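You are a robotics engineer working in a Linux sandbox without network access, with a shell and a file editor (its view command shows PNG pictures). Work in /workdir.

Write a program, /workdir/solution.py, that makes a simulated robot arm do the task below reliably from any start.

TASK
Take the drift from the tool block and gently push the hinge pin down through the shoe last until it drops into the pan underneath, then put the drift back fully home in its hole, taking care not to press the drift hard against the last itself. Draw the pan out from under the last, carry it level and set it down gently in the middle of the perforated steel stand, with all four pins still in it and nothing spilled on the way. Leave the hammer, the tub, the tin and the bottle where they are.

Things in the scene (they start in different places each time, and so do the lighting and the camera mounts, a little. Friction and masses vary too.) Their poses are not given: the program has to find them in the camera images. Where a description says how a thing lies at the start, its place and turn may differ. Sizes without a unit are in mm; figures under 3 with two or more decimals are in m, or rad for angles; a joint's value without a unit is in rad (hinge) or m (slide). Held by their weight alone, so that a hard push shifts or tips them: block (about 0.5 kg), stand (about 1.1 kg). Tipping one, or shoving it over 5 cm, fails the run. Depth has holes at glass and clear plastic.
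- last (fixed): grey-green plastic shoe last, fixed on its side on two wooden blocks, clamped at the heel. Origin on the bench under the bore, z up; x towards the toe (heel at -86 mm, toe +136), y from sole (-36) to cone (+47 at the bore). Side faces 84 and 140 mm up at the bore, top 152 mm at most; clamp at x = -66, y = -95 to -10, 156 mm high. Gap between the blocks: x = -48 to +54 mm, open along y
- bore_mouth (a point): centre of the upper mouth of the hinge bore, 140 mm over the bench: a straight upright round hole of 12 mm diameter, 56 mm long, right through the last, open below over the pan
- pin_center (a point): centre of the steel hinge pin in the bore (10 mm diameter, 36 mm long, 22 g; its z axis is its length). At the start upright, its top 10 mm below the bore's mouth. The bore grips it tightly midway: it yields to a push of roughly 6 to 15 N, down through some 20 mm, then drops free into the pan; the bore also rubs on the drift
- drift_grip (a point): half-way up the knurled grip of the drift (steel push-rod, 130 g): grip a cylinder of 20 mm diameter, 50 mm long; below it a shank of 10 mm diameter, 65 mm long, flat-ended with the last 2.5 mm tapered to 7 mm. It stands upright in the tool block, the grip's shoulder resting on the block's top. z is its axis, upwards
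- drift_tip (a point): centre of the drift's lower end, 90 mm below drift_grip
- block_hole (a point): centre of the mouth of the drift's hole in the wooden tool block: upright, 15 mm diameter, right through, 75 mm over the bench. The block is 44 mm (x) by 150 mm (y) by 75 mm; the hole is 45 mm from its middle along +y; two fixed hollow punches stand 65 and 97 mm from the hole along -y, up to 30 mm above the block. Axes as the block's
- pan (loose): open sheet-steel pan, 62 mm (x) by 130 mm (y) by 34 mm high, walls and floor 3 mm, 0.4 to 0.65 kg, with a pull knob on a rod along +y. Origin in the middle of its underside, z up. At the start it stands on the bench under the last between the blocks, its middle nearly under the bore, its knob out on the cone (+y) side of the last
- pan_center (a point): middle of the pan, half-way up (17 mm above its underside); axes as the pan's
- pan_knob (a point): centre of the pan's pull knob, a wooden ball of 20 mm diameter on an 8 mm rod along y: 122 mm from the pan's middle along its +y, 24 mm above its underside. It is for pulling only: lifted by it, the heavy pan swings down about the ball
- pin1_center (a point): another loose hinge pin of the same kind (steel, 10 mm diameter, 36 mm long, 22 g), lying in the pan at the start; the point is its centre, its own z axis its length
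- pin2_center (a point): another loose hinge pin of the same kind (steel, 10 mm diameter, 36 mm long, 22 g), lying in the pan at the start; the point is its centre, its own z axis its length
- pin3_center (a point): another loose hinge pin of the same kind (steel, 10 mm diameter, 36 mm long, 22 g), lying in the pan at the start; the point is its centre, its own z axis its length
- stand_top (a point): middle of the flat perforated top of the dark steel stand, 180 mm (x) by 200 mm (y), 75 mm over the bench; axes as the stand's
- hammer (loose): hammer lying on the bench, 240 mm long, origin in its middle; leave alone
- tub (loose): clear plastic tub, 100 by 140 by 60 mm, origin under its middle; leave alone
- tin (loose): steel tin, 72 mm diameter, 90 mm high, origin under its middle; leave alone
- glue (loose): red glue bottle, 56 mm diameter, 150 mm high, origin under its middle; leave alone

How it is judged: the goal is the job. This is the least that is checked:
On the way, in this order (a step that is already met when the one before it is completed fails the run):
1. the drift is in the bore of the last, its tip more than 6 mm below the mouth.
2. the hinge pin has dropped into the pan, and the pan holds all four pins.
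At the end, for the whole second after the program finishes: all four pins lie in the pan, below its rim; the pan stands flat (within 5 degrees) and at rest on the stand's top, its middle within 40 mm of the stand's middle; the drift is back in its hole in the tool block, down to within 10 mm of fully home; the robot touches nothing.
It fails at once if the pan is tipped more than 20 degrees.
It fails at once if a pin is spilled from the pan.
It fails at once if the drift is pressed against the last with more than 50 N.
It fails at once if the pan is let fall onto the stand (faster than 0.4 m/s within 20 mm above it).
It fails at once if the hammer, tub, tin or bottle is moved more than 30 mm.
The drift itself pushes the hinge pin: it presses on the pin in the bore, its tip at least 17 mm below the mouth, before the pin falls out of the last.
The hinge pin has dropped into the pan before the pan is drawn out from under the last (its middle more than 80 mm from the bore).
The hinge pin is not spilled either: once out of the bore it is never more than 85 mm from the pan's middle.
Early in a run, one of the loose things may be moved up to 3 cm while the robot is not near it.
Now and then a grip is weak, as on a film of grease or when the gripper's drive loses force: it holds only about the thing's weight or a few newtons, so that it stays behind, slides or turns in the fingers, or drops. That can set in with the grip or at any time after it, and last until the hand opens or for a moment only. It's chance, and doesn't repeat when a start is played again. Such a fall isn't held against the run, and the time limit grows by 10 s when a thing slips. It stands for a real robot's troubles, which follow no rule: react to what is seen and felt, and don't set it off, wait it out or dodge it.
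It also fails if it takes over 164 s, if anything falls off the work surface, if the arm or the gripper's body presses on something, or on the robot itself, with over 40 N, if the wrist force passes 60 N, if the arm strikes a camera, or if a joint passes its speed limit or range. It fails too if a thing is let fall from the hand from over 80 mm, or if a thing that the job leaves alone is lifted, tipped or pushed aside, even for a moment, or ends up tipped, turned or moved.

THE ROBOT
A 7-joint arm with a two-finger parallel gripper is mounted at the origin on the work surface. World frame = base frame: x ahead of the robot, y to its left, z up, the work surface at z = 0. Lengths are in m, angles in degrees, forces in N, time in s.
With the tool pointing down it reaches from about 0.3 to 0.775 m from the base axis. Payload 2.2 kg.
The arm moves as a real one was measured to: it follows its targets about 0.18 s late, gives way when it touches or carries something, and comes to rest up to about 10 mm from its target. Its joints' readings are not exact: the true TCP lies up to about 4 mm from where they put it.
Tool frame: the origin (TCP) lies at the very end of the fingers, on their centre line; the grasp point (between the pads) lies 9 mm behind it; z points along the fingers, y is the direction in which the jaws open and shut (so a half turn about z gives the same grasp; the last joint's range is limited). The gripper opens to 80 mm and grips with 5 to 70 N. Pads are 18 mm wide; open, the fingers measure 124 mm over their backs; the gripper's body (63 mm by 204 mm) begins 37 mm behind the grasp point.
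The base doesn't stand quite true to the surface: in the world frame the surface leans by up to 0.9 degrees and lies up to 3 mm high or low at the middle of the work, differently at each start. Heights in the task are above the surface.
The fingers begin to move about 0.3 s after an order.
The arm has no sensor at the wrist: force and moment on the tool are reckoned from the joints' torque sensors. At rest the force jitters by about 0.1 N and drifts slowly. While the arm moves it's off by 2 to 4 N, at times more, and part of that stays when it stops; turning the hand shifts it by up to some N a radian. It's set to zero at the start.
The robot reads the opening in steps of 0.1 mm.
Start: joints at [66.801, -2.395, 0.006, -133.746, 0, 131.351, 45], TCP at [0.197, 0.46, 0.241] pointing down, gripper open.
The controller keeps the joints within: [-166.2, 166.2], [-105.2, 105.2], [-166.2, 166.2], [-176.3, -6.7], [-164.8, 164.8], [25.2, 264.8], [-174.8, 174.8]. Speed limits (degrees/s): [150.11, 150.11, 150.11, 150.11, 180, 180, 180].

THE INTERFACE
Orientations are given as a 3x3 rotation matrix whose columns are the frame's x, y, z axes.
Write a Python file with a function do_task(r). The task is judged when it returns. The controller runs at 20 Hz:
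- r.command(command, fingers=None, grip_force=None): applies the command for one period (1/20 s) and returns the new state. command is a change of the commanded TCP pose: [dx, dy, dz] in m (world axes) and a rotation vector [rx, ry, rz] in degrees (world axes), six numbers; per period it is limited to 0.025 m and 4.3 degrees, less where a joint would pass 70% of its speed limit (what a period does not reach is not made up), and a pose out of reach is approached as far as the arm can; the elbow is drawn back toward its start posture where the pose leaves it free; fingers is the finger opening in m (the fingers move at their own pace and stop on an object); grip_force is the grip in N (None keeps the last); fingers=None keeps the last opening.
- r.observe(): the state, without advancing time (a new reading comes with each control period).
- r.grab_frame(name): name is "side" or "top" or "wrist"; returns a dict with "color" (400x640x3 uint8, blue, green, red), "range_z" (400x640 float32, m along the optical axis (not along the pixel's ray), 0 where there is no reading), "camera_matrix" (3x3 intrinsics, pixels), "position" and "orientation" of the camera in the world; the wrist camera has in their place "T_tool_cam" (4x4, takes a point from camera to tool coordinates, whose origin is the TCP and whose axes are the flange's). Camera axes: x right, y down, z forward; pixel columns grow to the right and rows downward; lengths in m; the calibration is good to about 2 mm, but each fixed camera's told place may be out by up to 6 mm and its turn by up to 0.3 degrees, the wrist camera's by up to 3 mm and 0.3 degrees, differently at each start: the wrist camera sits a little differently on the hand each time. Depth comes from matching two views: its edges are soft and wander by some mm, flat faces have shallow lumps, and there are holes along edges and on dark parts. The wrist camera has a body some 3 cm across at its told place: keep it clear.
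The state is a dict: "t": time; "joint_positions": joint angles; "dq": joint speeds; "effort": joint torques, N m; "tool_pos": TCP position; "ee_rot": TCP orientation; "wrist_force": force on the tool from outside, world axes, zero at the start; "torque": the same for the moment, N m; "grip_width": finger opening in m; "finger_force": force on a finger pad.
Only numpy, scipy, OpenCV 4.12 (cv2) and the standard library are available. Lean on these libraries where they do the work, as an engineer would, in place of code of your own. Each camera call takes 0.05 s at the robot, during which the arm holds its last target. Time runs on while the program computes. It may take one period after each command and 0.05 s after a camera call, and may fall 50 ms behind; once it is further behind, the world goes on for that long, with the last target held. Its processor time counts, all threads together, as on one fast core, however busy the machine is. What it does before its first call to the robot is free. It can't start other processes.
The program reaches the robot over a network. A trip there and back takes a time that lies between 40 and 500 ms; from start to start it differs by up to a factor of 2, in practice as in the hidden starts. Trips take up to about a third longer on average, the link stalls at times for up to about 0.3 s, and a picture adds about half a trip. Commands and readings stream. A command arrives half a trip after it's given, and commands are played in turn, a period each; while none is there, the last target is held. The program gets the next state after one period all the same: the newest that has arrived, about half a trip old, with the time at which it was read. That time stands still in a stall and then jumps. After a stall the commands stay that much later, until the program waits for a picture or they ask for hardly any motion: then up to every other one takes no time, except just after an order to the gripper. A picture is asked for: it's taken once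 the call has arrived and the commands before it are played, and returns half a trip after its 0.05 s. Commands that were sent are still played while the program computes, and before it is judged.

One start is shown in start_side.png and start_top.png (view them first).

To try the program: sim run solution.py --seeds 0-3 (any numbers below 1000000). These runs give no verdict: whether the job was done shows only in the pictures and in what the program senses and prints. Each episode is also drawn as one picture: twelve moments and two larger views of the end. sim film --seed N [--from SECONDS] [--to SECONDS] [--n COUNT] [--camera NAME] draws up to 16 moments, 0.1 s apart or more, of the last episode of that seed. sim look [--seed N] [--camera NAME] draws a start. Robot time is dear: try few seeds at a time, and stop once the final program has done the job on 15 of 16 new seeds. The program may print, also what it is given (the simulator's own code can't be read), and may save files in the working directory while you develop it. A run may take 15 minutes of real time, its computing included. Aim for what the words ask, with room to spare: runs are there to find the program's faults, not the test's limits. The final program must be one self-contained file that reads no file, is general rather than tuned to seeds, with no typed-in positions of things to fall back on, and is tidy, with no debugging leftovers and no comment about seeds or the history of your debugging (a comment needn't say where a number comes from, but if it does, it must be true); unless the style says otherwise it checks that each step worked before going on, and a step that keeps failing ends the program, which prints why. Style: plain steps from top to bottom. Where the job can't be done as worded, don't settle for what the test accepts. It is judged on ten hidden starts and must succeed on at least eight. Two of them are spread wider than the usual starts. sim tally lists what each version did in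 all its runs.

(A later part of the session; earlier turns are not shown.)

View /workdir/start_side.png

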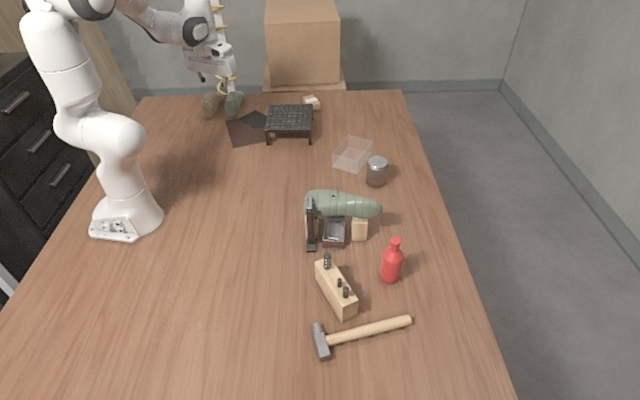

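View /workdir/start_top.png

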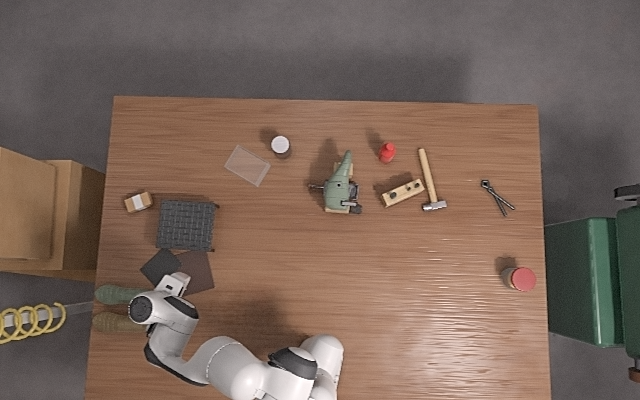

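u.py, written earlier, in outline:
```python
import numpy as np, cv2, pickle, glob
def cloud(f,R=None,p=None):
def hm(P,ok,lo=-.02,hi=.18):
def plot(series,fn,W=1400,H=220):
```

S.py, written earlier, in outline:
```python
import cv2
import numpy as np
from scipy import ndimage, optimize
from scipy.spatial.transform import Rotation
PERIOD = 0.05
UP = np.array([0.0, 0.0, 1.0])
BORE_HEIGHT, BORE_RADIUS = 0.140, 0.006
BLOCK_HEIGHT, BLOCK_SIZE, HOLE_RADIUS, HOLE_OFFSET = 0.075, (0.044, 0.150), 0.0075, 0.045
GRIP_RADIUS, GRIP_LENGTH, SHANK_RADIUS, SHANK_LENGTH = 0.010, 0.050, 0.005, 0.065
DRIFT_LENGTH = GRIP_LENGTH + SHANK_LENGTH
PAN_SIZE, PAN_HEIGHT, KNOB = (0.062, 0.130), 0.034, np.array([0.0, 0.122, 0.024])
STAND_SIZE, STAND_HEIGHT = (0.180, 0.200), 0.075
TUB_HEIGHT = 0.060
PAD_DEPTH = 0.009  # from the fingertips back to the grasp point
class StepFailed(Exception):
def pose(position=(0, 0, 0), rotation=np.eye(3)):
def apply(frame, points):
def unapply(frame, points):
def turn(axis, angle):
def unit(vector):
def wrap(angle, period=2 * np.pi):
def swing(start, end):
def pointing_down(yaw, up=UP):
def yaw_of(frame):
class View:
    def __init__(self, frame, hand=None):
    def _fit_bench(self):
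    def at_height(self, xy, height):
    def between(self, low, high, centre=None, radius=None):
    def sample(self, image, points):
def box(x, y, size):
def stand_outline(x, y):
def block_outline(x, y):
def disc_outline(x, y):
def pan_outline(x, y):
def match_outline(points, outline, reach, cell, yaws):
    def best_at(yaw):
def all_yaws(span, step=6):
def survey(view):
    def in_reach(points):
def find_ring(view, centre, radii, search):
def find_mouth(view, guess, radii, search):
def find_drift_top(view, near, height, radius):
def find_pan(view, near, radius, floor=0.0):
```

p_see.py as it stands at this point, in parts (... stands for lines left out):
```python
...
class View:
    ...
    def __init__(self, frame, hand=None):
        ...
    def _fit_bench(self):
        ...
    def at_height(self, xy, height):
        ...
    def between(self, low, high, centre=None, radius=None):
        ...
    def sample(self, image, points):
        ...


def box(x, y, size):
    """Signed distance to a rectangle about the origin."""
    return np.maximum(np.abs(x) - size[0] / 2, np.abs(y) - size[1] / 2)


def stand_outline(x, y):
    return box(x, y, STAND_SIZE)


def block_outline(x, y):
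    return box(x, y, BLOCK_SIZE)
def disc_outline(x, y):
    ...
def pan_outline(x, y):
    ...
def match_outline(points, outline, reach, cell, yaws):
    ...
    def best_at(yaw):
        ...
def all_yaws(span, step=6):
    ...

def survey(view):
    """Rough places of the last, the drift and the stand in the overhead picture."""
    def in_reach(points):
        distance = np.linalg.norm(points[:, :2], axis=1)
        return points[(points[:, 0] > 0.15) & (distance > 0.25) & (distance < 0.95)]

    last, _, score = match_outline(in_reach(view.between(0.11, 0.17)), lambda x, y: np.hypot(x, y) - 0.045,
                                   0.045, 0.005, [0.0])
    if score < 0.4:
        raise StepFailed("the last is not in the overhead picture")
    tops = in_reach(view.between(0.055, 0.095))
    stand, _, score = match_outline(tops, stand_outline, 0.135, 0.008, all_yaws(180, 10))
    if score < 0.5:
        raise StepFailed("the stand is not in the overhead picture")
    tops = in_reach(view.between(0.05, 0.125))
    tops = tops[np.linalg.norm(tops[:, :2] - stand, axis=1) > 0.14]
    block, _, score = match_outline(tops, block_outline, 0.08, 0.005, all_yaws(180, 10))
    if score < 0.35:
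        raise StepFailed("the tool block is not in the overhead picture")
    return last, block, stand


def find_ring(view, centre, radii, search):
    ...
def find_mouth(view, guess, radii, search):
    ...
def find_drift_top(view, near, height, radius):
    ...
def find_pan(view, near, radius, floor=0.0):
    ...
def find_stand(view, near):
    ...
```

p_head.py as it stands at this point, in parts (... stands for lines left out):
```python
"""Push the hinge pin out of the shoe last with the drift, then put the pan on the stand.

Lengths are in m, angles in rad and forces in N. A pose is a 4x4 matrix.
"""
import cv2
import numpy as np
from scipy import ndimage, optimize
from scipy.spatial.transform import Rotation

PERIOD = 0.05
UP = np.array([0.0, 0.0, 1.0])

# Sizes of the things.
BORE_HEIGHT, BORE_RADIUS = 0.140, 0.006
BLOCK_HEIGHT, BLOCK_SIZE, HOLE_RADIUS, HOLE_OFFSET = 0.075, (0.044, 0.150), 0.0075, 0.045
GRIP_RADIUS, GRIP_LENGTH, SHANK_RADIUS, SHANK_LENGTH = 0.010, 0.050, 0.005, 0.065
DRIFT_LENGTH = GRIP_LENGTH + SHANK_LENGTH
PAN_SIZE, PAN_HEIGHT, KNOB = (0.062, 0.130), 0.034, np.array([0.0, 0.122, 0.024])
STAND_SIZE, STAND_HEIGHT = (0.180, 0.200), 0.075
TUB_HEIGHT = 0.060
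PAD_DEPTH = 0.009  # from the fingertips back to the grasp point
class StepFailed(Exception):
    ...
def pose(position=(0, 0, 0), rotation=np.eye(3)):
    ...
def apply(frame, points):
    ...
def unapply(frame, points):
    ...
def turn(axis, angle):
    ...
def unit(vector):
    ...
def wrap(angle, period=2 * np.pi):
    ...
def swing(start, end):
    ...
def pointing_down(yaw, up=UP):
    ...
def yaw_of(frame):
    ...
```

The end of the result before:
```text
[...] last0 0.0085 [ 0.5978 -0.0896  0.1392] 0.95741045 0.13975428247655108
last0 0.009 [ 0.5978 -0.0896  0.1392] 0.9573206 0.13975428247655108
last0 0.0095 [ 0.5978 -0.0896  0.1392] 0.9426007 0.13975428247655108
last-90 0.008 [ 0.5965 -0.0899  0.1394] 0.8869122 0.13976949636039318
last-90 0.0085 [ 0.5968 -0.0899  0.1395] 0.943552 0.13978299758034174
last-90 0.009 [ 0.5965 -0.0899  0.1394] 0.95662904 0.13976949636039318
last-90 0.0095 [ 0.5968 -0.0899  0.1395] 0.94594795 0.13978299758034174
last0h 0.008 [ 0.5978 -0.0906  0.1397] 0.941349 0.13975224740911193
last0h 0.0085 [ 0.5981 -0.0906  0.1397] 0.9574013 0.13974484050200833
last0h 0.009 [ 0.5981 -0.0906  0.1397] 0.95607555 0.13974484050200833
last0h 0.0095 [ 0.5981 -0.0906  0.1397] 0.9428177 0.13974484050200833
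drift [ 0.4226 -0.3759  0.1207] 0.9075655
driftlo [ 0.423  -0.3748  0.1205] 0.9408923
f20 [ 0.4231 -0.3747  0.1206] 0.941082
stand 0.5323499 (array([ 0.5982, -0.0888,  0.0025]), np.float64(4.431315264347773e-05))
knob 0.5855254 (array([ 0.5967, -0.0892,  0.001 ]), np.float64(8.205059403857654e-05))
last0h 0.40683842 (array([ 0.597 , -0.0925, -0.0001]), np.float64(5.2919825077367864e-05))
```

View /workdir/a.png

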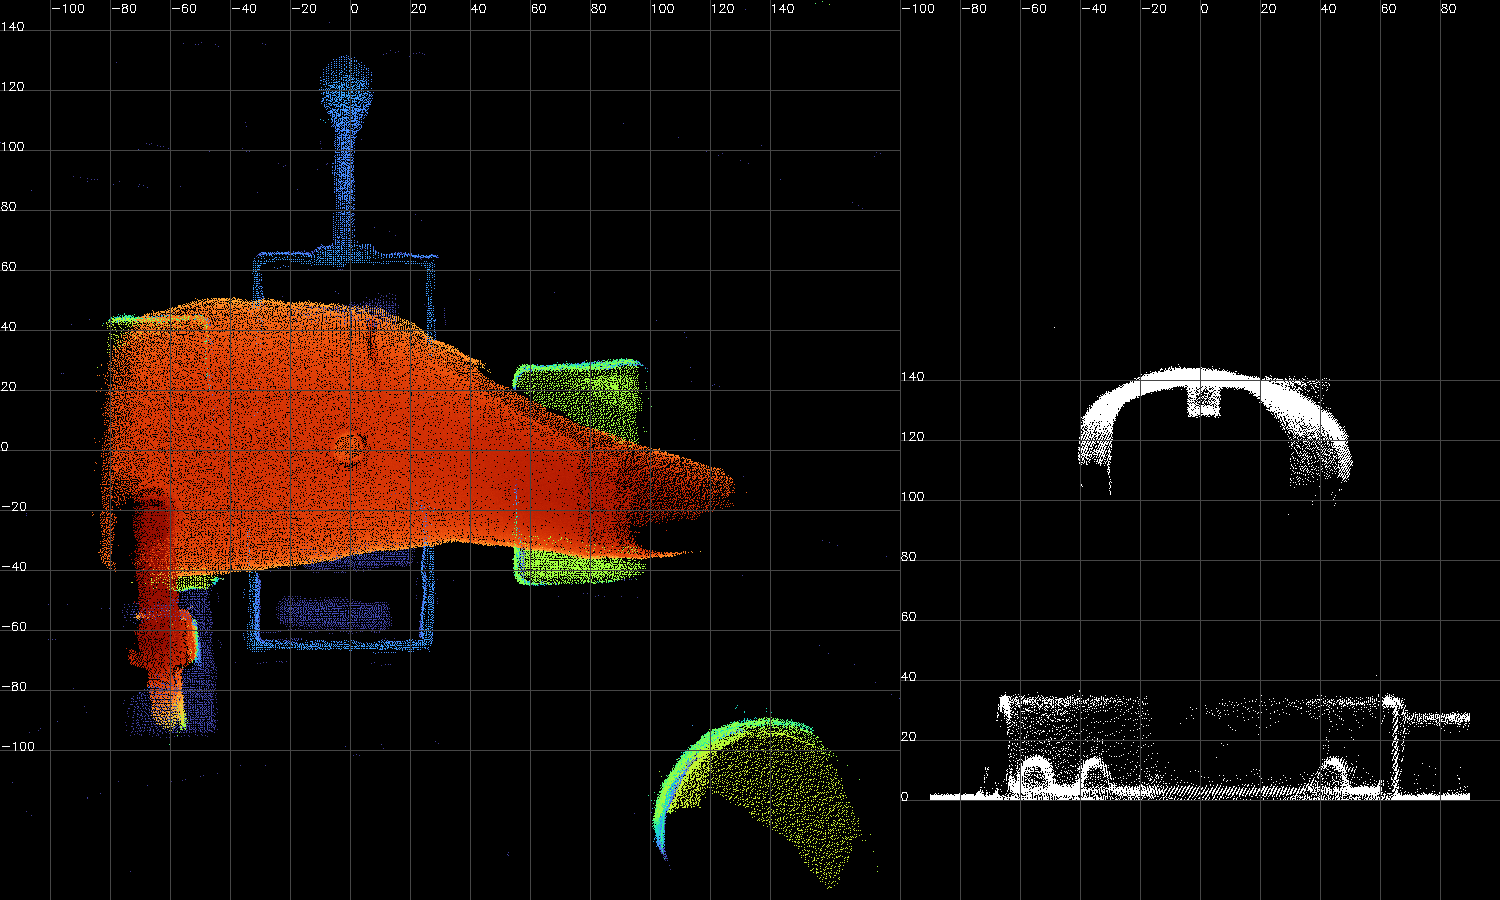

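```bash
cd /workdir; python3 - <<'E'
s=open('p_see.py').read()
s=s.replace('''def stand_outline''','''def last_outline(x, y):
    cone = np.interp(x, [-0.084, -0.045, 0.0, 0.02, 0.045, 0.09, 0.13], [0.04, 0.05, 0.047, 0.041, 0.022, 0.004, -0.008])
    sole = np.interp(x, [-0.05, 0.035, 0.1, 0.13], [-0.042, -0.03, -0.036, -0.028])
    return np.maximum.reduce([y - cone, sole - y, -0.084 - x, x - 0.13])


def stand_outline''',1)
s=s.replace('''    last, _, score = match_outline(in_reach(view.between(0.11, 0.17)), lambda x, y: np.hypot(x, y) - 0.045,
                                   0.045, 0.005, [0.0])
''','''    last, _, score = match_outline(in_reach(view.between(0.10, 0.17)), last_outline, 0.135, 0.008, all_yaws(360, 15))
''')
open('p_see.py','w').write(s)
h=open('p_head.py').read()
h=h.replace("import cv2\n","from collections import deque\n\nimport cv2\n",1).replace("PERIOD = 0.05","cv2.setNumThreads(1)\n\nPERIOD = 0.05")
open('p_head.py','w').write(h)
E
cat > p_arm.py <<'E'
# ---------------------------------------------------------------- moving

def difference(start, end):
    """Shift and rotation vector, in world axes, from one pose to another."""
    return np.r_[end[:3, 3] - start[:3, 3], Rotation.from_matrix(end[:3, :3] @ start[:3, :3].T).as_rotvec()]


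def displaced(frame, change):
    return pose(frame[:3, 3] + change[:3], Rotation.from_rotvec(change[3:]).as_matrix() @ frame[:3, :3])


def shifted(frame, shift):
    return pose(frame[:3, 3] + shift, frame[:3, :3])


class Arm:
    """Streams smooth motions, and trims the command until the measured pose meets the goal."""

    LAG_PERIODS = 16  # a reading may answer any of this many latest goals

    def __init__(self, robot):
        self.robot = robot
        self.state = robot.observe()
        self.goal = self.sent = self.hand
        self.recent = deque([self.goal], maxlen=self.LAG_PERIODS)
        self.forces = deque([self.state["wrist_force"]], maxlen=4)
        self.trim = np.zeros(6)
        self.opening, self.grip = 0.08, 40.0

    @property
    def hand(self):
        return pose(self.state["tool_pos"], self.state["ee_rot"])

    @property
    def force(self):
        return np.mean(self.forces, axis=0)

    @property
    def width(self):
        return self.state["grip_width"]

    def step(self, goal, steer=False):
        """Send one period's command."""
        if steer:
            self._steer()
        self.goal = goal
        self.recent.append(goal)
        target = displaced(goal, self.trim)
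        change = difference(self.sent, target)
        self.state = self.robot.command(np.r_[change[:3], np.degrees(change[3:])], self.opening, self.grip)
        self.sent = target
        self.forces.append(self.state["wrist_force"])

    def _steer(self):
        """Integrate the distance from the recent path. Joint friction is worst radially and vertically."""
        hand = self.hand
        nearest = min(reversed(self.recent), key=lambda goal: np.linalg.norm((goal - hand) * [0.1, 0.1, 0.1, 1]))
        error = difference(hand, nearest)
        sideways = unit(np.cross(UP, hand[:3, 3]))
        self.trim[:3] += PERIOD * (1.6 * error[:3] - 0.8 * sideways * (sideways @ error[:3]))
        self.trim[3:] += PERIOD * 1.0 * error[3:]
        self.trim = np.clip(self.trim, *np.outer([-1, 1], [0.02] * 3 + [0.04] * 3))

    def follow(self, path, duration, steer=True, stop=None):
        """Run along path(0..1) with a smooth start and end. False if stop() cut it short."""
        count = max(int(duration / PERIOD), 2)
        for share in (1 - np.cos(np.linspace(0, np.pi, count + 1)[1:])) / 2:
            if stop and stop():
                return False
            self.step(path(share), steer)
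        return True

    def move(self, goal, speed, steer=True, stop=None):
        """Go straight to the goal at this mean speed."""
        start, change = self.goal, difference(self.goal, goal)
        duration = max(np.linalg.norm(change[:3]) / speed, np.linalg.norm(change[3:]) / 0.7, 0.3)
        return self.follow(lambda share: displaced(start, share * change), duration, steer, stop)

    def travel(self, goal, speed=0.22, stop=None):
        """A long free move; the trim found at the old place is dropped on the way."""
        self.goal, self.trim = self.sent, np.zeros(6)
        distance = np.linalg.norm(goal[:3, 3] - self.goal[:3, 3])
        return self.move(goal, min(speed, np.sqrt(distance / 5) + 0.01), steer=False, stop=stop)

    def wait(self, duration, steer=False, stop=None):
        return self.follow(lambda share: self.goal, duration, steer, stop)

    def settle(self, tolerance, patience=4.0):
        """Trim until the hand has stayed within the tolerance of its goal for a moment."""
        calm = 0
        for _ in range(int(patience / PERIOD)):
            self.step(self.goal, steer=True)
            error = difference(self.hand, self.goal)
            calm = calm + 1 if np.linalg.norm(error[:3]) < tolerance else 0
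            if calm >= 5:
                break

    def fingers(self, opening, grip=40.0):
        """Order an opening and wait until the fingers have come to rest."""
        self.opening, self.grip = opening, grip
        widths = deque([self.width], maxlen=5)
        before = self.width
        for count in range(50):
            self.step(self.goal)
            widths.append(self.width)
            if np.ptp(widths) < 0.0003 and (abs(self.width - before) > 0.002 or count > 28):
                break

    def look(self, pause=0.4):
        """A wrist picture, taken once the arm is still."""
        self.wait(pause)
        frame = self.robot.grab_frame("wrist")
        self.step(self.goal)
        return View(frame, self.hand)


E
cat > p_main.py <<'E'
def do_task(r):
    arm = Arm(r)
    last, block, stand = survey(View(r.grab_frame("top")))
    arm.travel(pose(np.r_[last, 0.25], pointing_down(0)))
    view = arm.look()
    bore = find_mouth(view, view.at_height(last, BORE_HEIGHT), [BORE_RADIUS, 0.009], 0.035); bup=view.up
    print(arm.state['t'],bore,last)
    arm.travel(pose(np.r_[block, 0.22], pointing_down(0)))
    arm.opening=0.05
    view = arm.look()
    top = find_drift_top(view, block, 0.125, 0.1); up=view.up
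    g = pose(top - up*(0.025+PAD_DEPTH), pointing_down(0, up))
    arm.travel(shifted(g, up*0.05)); arm.settle(0.002,1.5)
    arm.move(g,0.04); arm.settle(0.001)
    arm.fingers(0,70); print(arm.state['t'],arm.width,arm.state['finger_force'])
    tip = unapply(arm.hand, top-up*DRIFT_LENGTH); print('tip',tip)
    arm.look()
    arm.move(shifted(g,up*0.075),0.05)
    arm.travel(shifted(g,up*0.18))
    arm.look()
    R=pointing_down(0,bup); tip[1]=0
    h=pose(bore-R@tip,R)
    arm.travel(shifted(h,bup*0.05)); arm.settle(0.002,1)
    arm.move(shifted(h,bup*0.010),0.025); arm.settle(0.0007)
    view=arm.look(); b2=find_mouth(view,bore,[BORE_RADIUS,0.009],0.008); print(b2-bore)
    h=pose(b2-R@tip,R)
    arm.move(shifted(h,bup*0.003),0.01); arm.settle(0.0007,2); arm.look(0.1)
    f0=arm.force
    arm.move(shifted(h,-bup*0.008),0.01,steer=False); arm.wait(.8); print(arm.state['t'],arm.force-f0,unapply(h,arm.hand[:3,3]))
    if unapply(h,arm.hand[:3,3])[2]>.004:
        arm.move(shifted(h,-bup*0.05),0.012,steer=False,stop=lambda:np.linalg.norm(arm.force-f0)>28); arm.look(.8)
    arm.move(shifted(h,bup*0.03),0.04,steer=False); arm.look()
    arm.travel(shifted(g,up*0.18))
    arm.move(shifted(g,up*0.075),0.06); arm.settle(0.001); arm.look()
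    f0=arm.force
    arm.move(g,0.03,stop=lambda:np.linalg.norm(arm.force-f0)>8); arm.wait(1)
    arm.fingers(.05); arm.travel(shifted(g,up*.1)); arm.look()
E
cat > wrap.py <<'E'


# ======== logging wrapper (development only)
import pickle as _pk, time as _tm, builtins as _bi
_task = do_task
class _R:
    def __init__(s,r): s.r=r; s.log=[]; s.fr=[]; s.pend=None; s.p=r.observe()['tool_pos'].copy(); s.t=0
    def observe(s): return s.r.observe()
    def command(s,c,fingers=None,grip_force=None):
        if HOOK: c,fingers,grip_force=HOOK(s,c,fingers,grip_force)
        st=s.r.command(c,fingers,grip_force); s.p=s.p+c[:3]; s.t=st['t']
        s.log.append((s.p,_ARM[0].goal.copy() if _ARM else None,st))
        if s.pend is not None: s.pend['s']=st; s.pend=None
        return st
    def grab_frame(s,n):
        f=s.r.grab_frame(n); g=dict(f); g['name']=n; s.fr.append(g); s.pend=g; return f
_ARM=[]; HOOK=globals().get('HOOK')
_i=Arm.__init__
def _init(self,r): _i(self,r); _ARM.append(self)
Arm.__init__=_init
def do_task(r):
    global print
    np.set_printoptions(precision=4,suppress=True,linewidth=160)
    w=_R(r); n=_tm.time_ns()%10**13
    print=lambda *a:_bi.print('[%.1f]'%w.t,*a)
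    try: _task(w)
    finally:
        _bi.print('LOG',n); _pk.dump({'log':w.log,'fr':w.fr},open('/workdir/d/r%d.pkl'%n,'wb'))
E
cat > go.sh <<'E'
cat p_head.py p_see.py p_arm.py p_plan.py p_main.py > S.py; cat S.py $2 wrap.py > dev.py
sim run dev.py --seeds $1 | tee out.txt
python3 - <<'P'
import re,os
for b in re.split(r'(?m)^(?=seed \d+:)',open('out.txt').read())[1:]:
    m=re.search(r'LOG (\d+)',b)
    if m: os.replace('d/r%s.pkl'%m[1],'d/s%s.pkl'%re.match(r'seed (\d+)',b)[1])
P
E
cat > show.py <<'E'
from u import *
import sys
from scipy.spatial.transform import Rotation as Rot
d=pickle.load(open('d/s%s.pkl'%sys.argv[1],'rb')); a,b=(map(float,sys.argv[2:4]) if len(sys.argv)>2 else (0,999))
L=[l for l in d['log'] if a<=l[2]['t']<=b];t=np.array([l[2]['t'] for l in L]);c=np.array([l[0] for l in L]);g=np.array([l[1][:3,3] for l in L]);p=np.array([l[2]['tool_pos'] for l in L]);F=np.array([l[2]['wrist_force'] for l in L])
e=np.array([Rot.from_matrix(l[2]['ee_rot']@l[1][:3,:3].T).as_rotvec(degrees=True) for l in L])
plot([('z goal, meas',t,np.c_[g[:,2],p[:,2]]*1e3),('meas-goal',t,np.clip((p-g)*1e3,-8,8)),('trim',t,(c-g)*1e3),('rot',t,np.clip(e,-2,2)),('F',t,F),('w,ff',t,[(l[2]['grip_width']*1e3,l[2]['finger_force']) for l in L])],'a.png',H=190)
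o=[]
for f in d['fr']:
    if f['name']=='wrist' and 's' in f and a<=f['s']['t']<=b:
        im=f['color'].copy();cv2.putText(im,'%.1f'%f['s']['t'],(5,25),0,.8,(0,255,255),2);o.append(im)
if o:
    o+=[o[0]*0]*2;im=np.vstack([np.hstack(o[i:i+3]) for i in range(0,len(o)-2,3)]);cv2.imwrite('b.png',im)
E
touch p_plan.py; bash go.sh 3; python3 show.py 3
```

View /workdir/a.png

View /workdir/b.png

```text
seed 3: ran (60.29 s, 1.05 s of it while the program computed)
  peaks (forces smoothed over 0.04 s; joint_speed as a share of its limit): {'wrist_N': 20.35, 'joint_speed': 0.21}
  printed:
    [5.5] 5.4833 [ 0.5984 -0.0903  0.1394] [ 0.5925 -0.0999]
    [17.2] 17.2417 0.0189 69.697654992342
    [17.2] tip [-0.0041 -0.0025  0.0796]
    [30.9] [ 0.0001 -0.      0.0003]
    [36.4] 36.3833 [-0.9202 -0.5241  0.3837] [0.0001 0.0008 0.0093]
    LOG 8290313654610
seed 3 drawn, picture: /workdir/pics/film_34_3.png
1 run
```

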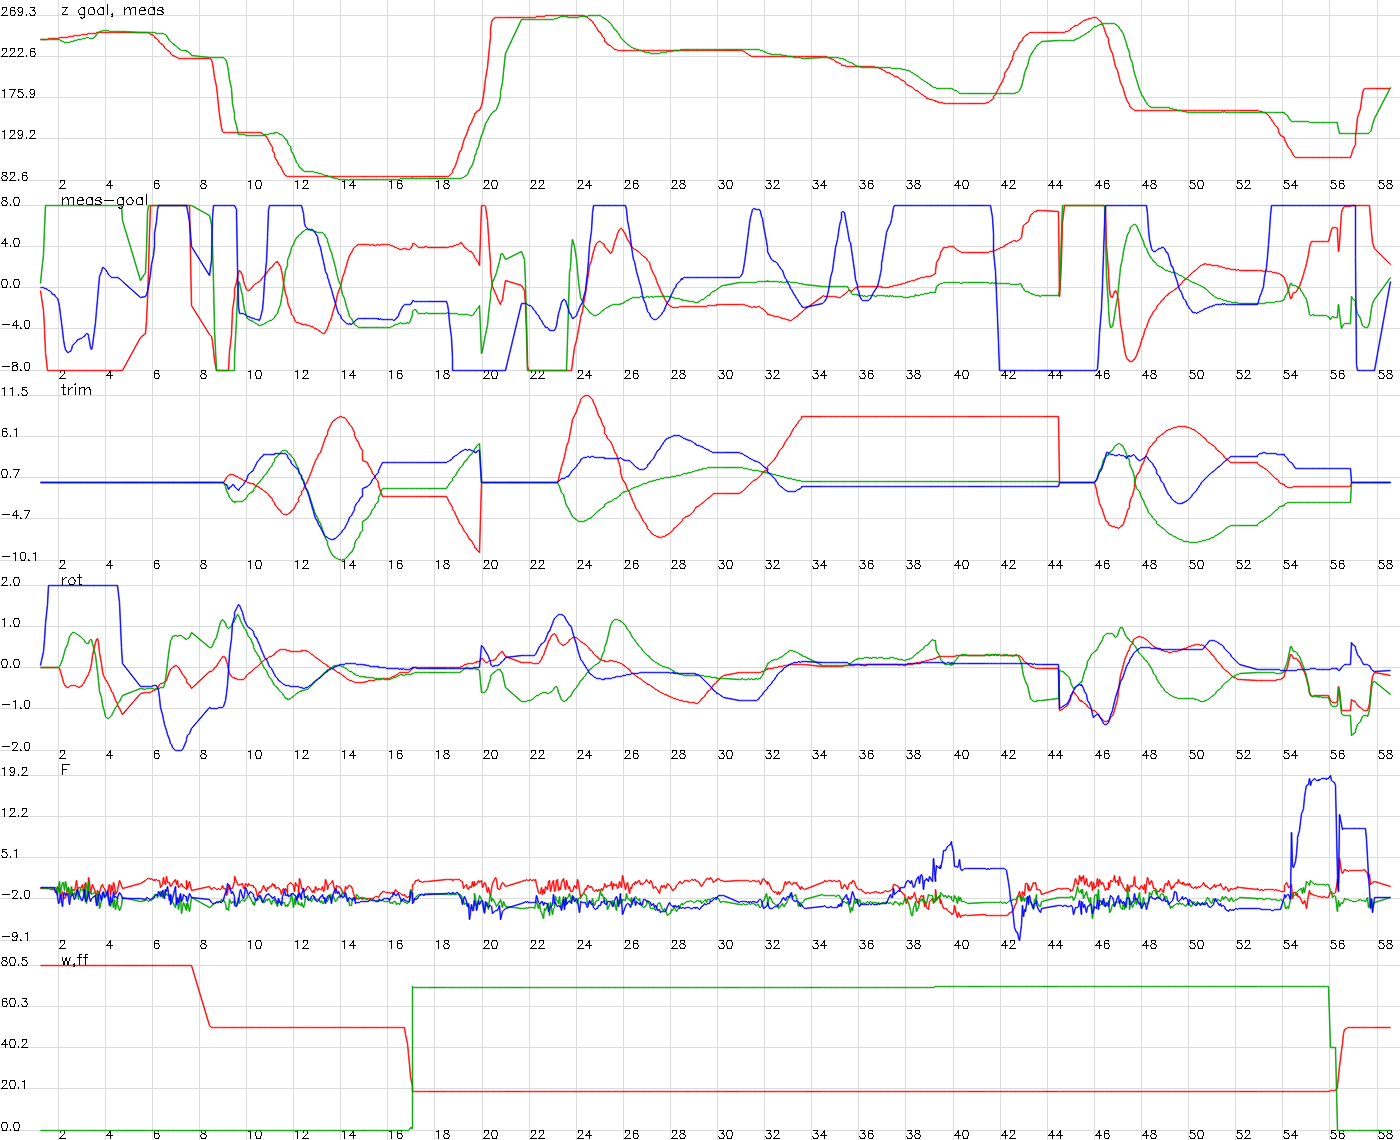

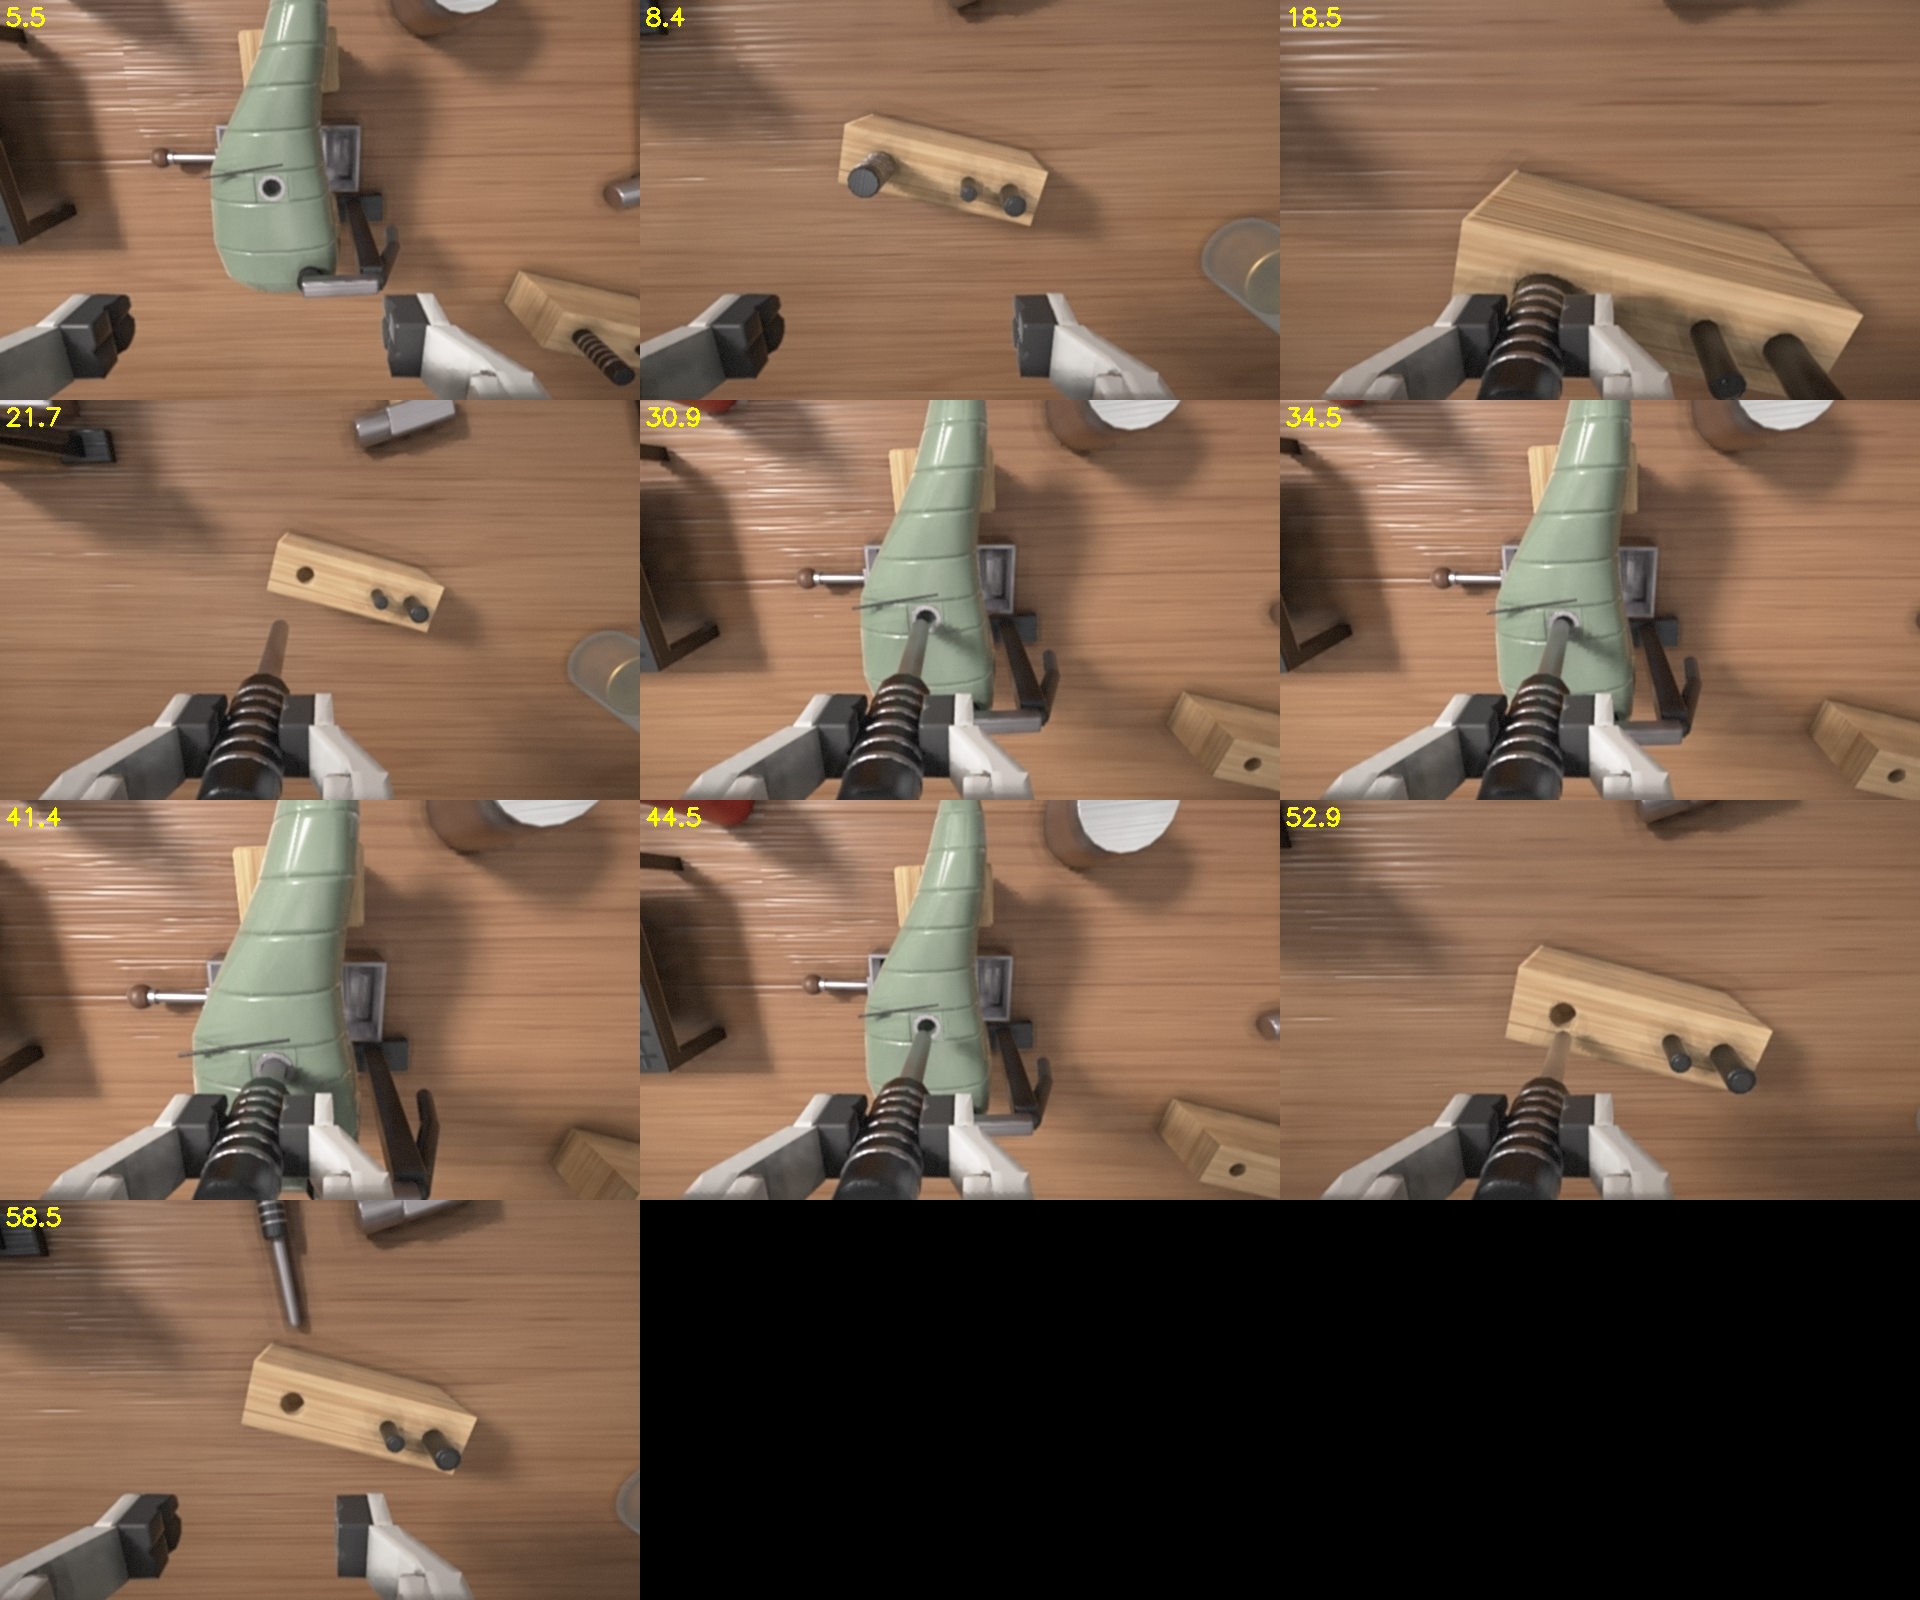

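```bash
cd /workdir; cp d/s3.pkl d/drop3.pkl; cat > k.py <<'E'
from u import *
from scipy.spatial.transform import Rotation as Rot
import S
A=[0,0,0,.0825,-.0825,0,.088];D=[.333,0,.316,0,.384,0,0];AL=np.array([0,-1,1,1,-1,1,1])*np.pi/2
def fk(q,tool=.2194):
    T=np.eye(4);ax=[];o=[]
    for a,d,al,x in zip(A,D,AL,q):
        c,s,ca,sa=np.cos(x),np.sin(x),np.cos(al),np.sin(al)
        T=T@np.array([[c,-s,0,a],[s*ca,c*ca,-sa,-sa*d],[s*sa,c*sa,ca,ca*d],[0,0,0,1]]);ax.append(T[:3,2]);o.append(T[:3,3])
    T=T@S.pose([0,0,tool],S.turn('z',-np.pi/4));ax=np.array(ax)
    return T,np.r_[np.cross(ax,T[:3,3]-np.array(o)).T,ax.T]
if __name__=='__main__':
    d=pickle.load(open(sorted(glob.glob('d/e2*'))[-1],'rb'));L=d['log']
    for l in L[::150]: print(S.difference(fk(np.radians(l[2]['joint_positions']))[0],S.pose(l[2]['tool_pos'],l[2]['ee_rot']))*1e3,l[2]['joint_positions'])
    Q=np.array([l[2]['joint_positions'] for l in L]);t=np.array([l[2]['t'] for l in L]);C=[]
    for i,l in enumerate(L):
        q=np.radians(Q[min(i+10,len(L)-1)])
        for k in range(4):
            T,J=fk(q);q=q+np.linalg.pinv(J)@S.difference(T,S.pose(l[0],l[1]))
        C.append(np.degrees(q))
    C=np.array(C);n=np.arange(len(t))*.05
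    D_=10
    plot([('j%d err, vel'%(j+1),n[D_:],np.c_[np.clip(C[:-D_,j]-Q[D_:,j],-2,2),np.clip(np.gradient(Q[D_:,j])*20/5,-1,1)]) for j in range(7)],'a.png',H=200)
E
python3 k.py
```

View /workdir/a.png

```text
[-0.0001 -0.0003  0.2     0.      0.     -0.0012] [  66.8041   -2.4459    0.0013 -133.7117    0.003   131.3476   44.9985]
[ 0.0012 -0.0002  0.2    -0.      0.     -0.0012] [  -1.587    15.699    -8.8694 -118.142     3.2694  133.2704  -19.6647]
[-0.0017 -0.001   0.2     0.      0.     -0.0012] [ -11.8866   11.7038    2.1372 -116.5759   -0.0718  128.6934   37.174 ]
[-0.0018 -0.0002  0.2     0.      0.     -0.0012] [ -10.6374   11.7013    0.9814 -116.0933   -0.0731  128.2872   36.7747]
[ 0.0031  0.0006  0.2    -0.     -0.     -0.0012] [ -37.6327   15.7945   -4.4815 -123.5254    0.7446  138.7364    3.3499]
```

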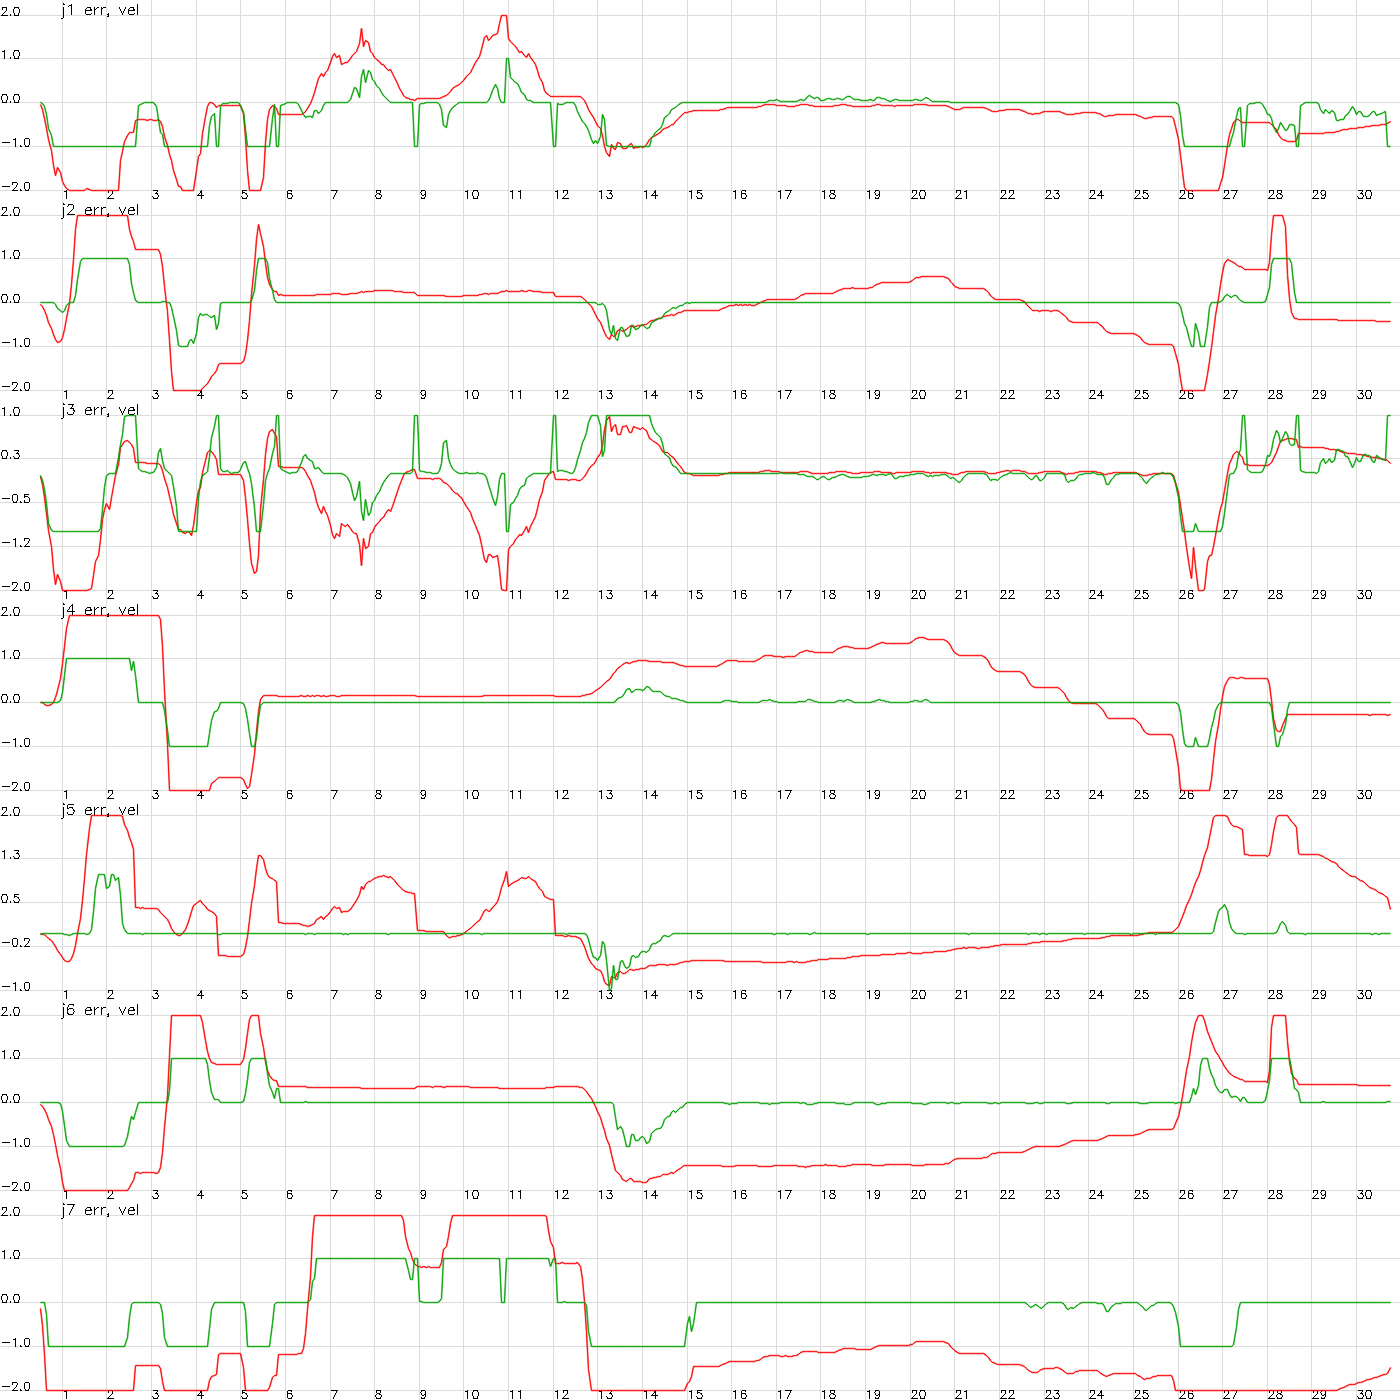

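```bash
cd /workdir; sed -i 's/s.log.append((s.p,_ARM\[0\].goal.copy() if _ARM else None,st))/s.R=Rotation.from_rotvec(c[3:],degrees=True).as_matrix()@s.R; s.log.append((s.p,_ARM[0].goal.copy() if _ARM else None,st,s.R))/; s/s.t=0$/s.t=0; s.R=r.observe()["ee_rot"].copy()/' wrap.py
cat > e5.py <<'E'
def do_task(r):
    arm=Arm(r)
    for p in ([.6,-.05,.25],[.42,-.38,.22]):
        g=pose(p,pointing_down(0)); arm.travel(g); arm.wait(1)
        w=2*np.pi/np.array([7,9,5.3,11,8,6.2]); a=np.array([.02,.015,.02,.06,.06,.06])
        for i in range(400):
            t=i*.05; arm.step(displaced(g,a*np.sin(w*t)*min(1,t)))
E
bash go.sh 1-2 e5.py; cp d/s1.pkl d/id1.pkl; cp d/s2.pkl d/id2.pkl
cat > id.py <<'E'
from k import *
def load(fn):
    L=pickle.load(open(fn,'rb'))['log']
    Q=np.radians([l[2]['joint_positions'] for l in L]);V=np.radians([l[2]['dq'] for l in L]);t=np.array([l[2]['t'] for l in L])
    return L,Q,V,t
if __name__=='__main__':
  for fn in ['d/id1.pkl','d/id2.pkl']:
    L,Q,V,t=load(fn);n=len(L)
    FK=[fk(q,.2196) for q in Q]
    print('lag of stamp',np.percentile(t-np.arange(n)*.05,[0,25,50,75,100]))
    for D_ in (6,8,10,12,14):
        idx=[i for i in range(20,n) if np.abs(V[i]).max()<.2]
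        E=np.array([S.difference(FK[i][0],S.pose(L[i-D_][0],L[i-D_][3])) for i in idx]);J=np.array([FK[i][1] for i in idx]);v=V[idx]
        dq=np.einsum('nij,nj->ni',np.linalg.pinv(J),E)
        Jt=np.einsum('nji,nj->ni',J[:,:3],E[:,:3]);Jr=np.einsum('nji,nj->ni',J[:,3:],E[:,3:])
        tau=400*Jt+15*Jr+dq*[40,30,50,25,35,25,10]
        o=[]
        for j in range(7):
            m=abs(v[:,j])>.008;X=np.c_[np.sign(v[m,j]),v[m,j],np.ones(m.sum())];c=np.linalg.lstsq(X,tau[m,j],rcond=None)[0];o.append([*c,(X@c-tau[m,j]).std()])
        print(D_);print(np.array(o).T)
        if D_==10: plot([('j%d'%(j+1),np.array(idx)*.05,np.c_[np.clip(tau[:,j],-3,3),np.clip(v[:,j]*20,-2,2)]) for j in range(7)],'a.png',H=200)
E
python3 id.py
```

View /workdir/a.png

```text
seed 1: ran (48.24 s)
  peaks (forces smoothed over 0.04 s; joint_speed as a share of its limit): {'wrist_N': 1.34, 'joint_speed': 0.21}
  printed:
    LOG 8468722526780
seed 2: ran (48.44 s)
  peaks (forces smoothed over 0.04 s; joint_speed as a share of its limit): {'wrist_N': 1.35, 'joint_speed': 0.21}
  printed:
    LOG 8468857891227
seed 1 drawn, picture: /workdir/pics/film_36_1.png
seed 2 drawn, picture: /workdir/pics/film_36_2.png
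2 run
lag of stamp [-0.25   -0.175  -0.1583 -0.15    0.    ]
6
[[ 0.0279  0.7693  2.0511  0.8177  1.0156  0.7844  0.6284]
 [33.0341 30.6344 36.5699 30.6716 14.6862  2.8351  5.858 ]
 [ 0.3266 -0.2255 -3.1251  0.1027  0.1737 -0.0544 -0.1481]
 [ 2.4013  1.2517  2.3774  1.2222  0.2035  0.3823  0.1601]]
8
[[ 0.1038  0.8571  1.3841  0.9889  1.0644  0.7086  0.6143]
 [22.8451 22.1911 25.4195 23.245  10.0183  1.5653  4.345 ]
 [ 0.2432 -0.2584 -2.1326  0.179   0.1881 -0.0505 -0.142 ]
 [ 1.6154  0.9201  1.5686  0.8158  0.1607  0.3154  0.1097]]
10
[[ 0.1554  0.919   0.8154  1.1768  1.0981  0.629   0.5894]
 [13.6359 13.9375 15.1459 15.264   5.5568  0.2737  2.8967]
 [ 0.158  -0.2889 -1.2702  0.2391  0.2022 -0.0462 -0.1371]
 [ 0.933   0.594   0.8873  0.4725  0.1271  0.2643  0.0694]]
12
[[ 0.1881  0.9536  0.3566  1.37    1.1165  0.5446  0.5542]
 [ 5.2224  5.9821  5.9114  6.9613  1.3186 -0.9902  1.5129]
 [ 0.0697 -0.3168 -0.5541  0.2861  0.2161 -0.0419 -0.1331]
 [ 0.4082  0.2972  0.4202  0.233   0.1066  0.2281  0.0461]]
14
[[ 0.2183  0.9599  0.0111  1.5583  1.121   0.453   0.5088]
 [-3.1539 -1.6068 -1.9471 -1.5113 -2.6958 -2.1533  0.1955]
 [-0.0249 -0.343   0.0049  0.3201  0.2301 -0.0383 -0.1289]
 [ 0.3821  0.2359  0.5009  0.2649  0.1037  0.209   0.0492]]
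lag of stamp [-0.4167 -0.25   -0.225  -0.2083  0.    ]
6
[[ 0.1387  0.2451  3.8708  0.8686  0.7737  0.96    0.5908]
 [40.931  53.5131 49.9458 38.0048 27.9295  4.7816 10.0458]
 [ 0.3411 -0.231  -5.2406 -0.1533  0.1516 -0.0441 -0.164 ]
 [ 3.7721  1.9886  3.8427  2.3285  0.3057  0.5838  0.3094]]
8
[[ 0.2167  0.4351  3.0072  0.91    0.8552  0.8905  0.5953]
 [31.4361 44.123  38.7824 33.3274 22.9052  3.6472  8.5048]
 [ 0.29   -0.257  -4.0512 -0.0291  0.1663 -0.0415 -0.1554]
 [ 2.9019  1.6613  2.9158  1.794   0.2553  0.4868  0.237 ]]
10
[[ 0.2658  0.6051  2.2168  0.9812  0.9216  0.8163  0.5935]
 [22.7713 34.6193 28.3679 27.8381 18.0473  2.4533  6.9371]
 [ 0.2319 -0.2814 -2.9638  0.0744  0.1808 -0.0386 -0.1491]
 [ 2.1054  1.3371  2.0743  1.3137  0.2123  0.406   0.1767]]
12
[[ 0.2879  0.7512  1.5174  1.085   0.9727  0.7385  0.5838]
 [15.0442 25.1621 18.8064 21.5221 13.3752  1.2097  5.3768]
 [ 0.1697 -0.3038 -1.9996  0.1586  0.1952 -0.0354 -0.1447]
 [ 1.3973  1.0177  1.3406  0.8976  0.1783  0.3419  0.1291]]
14
[[ 0.2843  0.8725  0.9246  1.2178  1.0083  0.6568  0.5635]
 [ 8.3607 15.8602 10.1987 14.4742  8.9071 -0.0528  3.869 ]
 [ 0.1064 -0.3232 -1.1768  0.2255  0.2092 -0.032  -0.1413]
 [ 0.8008  0.7097  0.7488  0.5597  0.1556  0.2946  0.0955]]
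```

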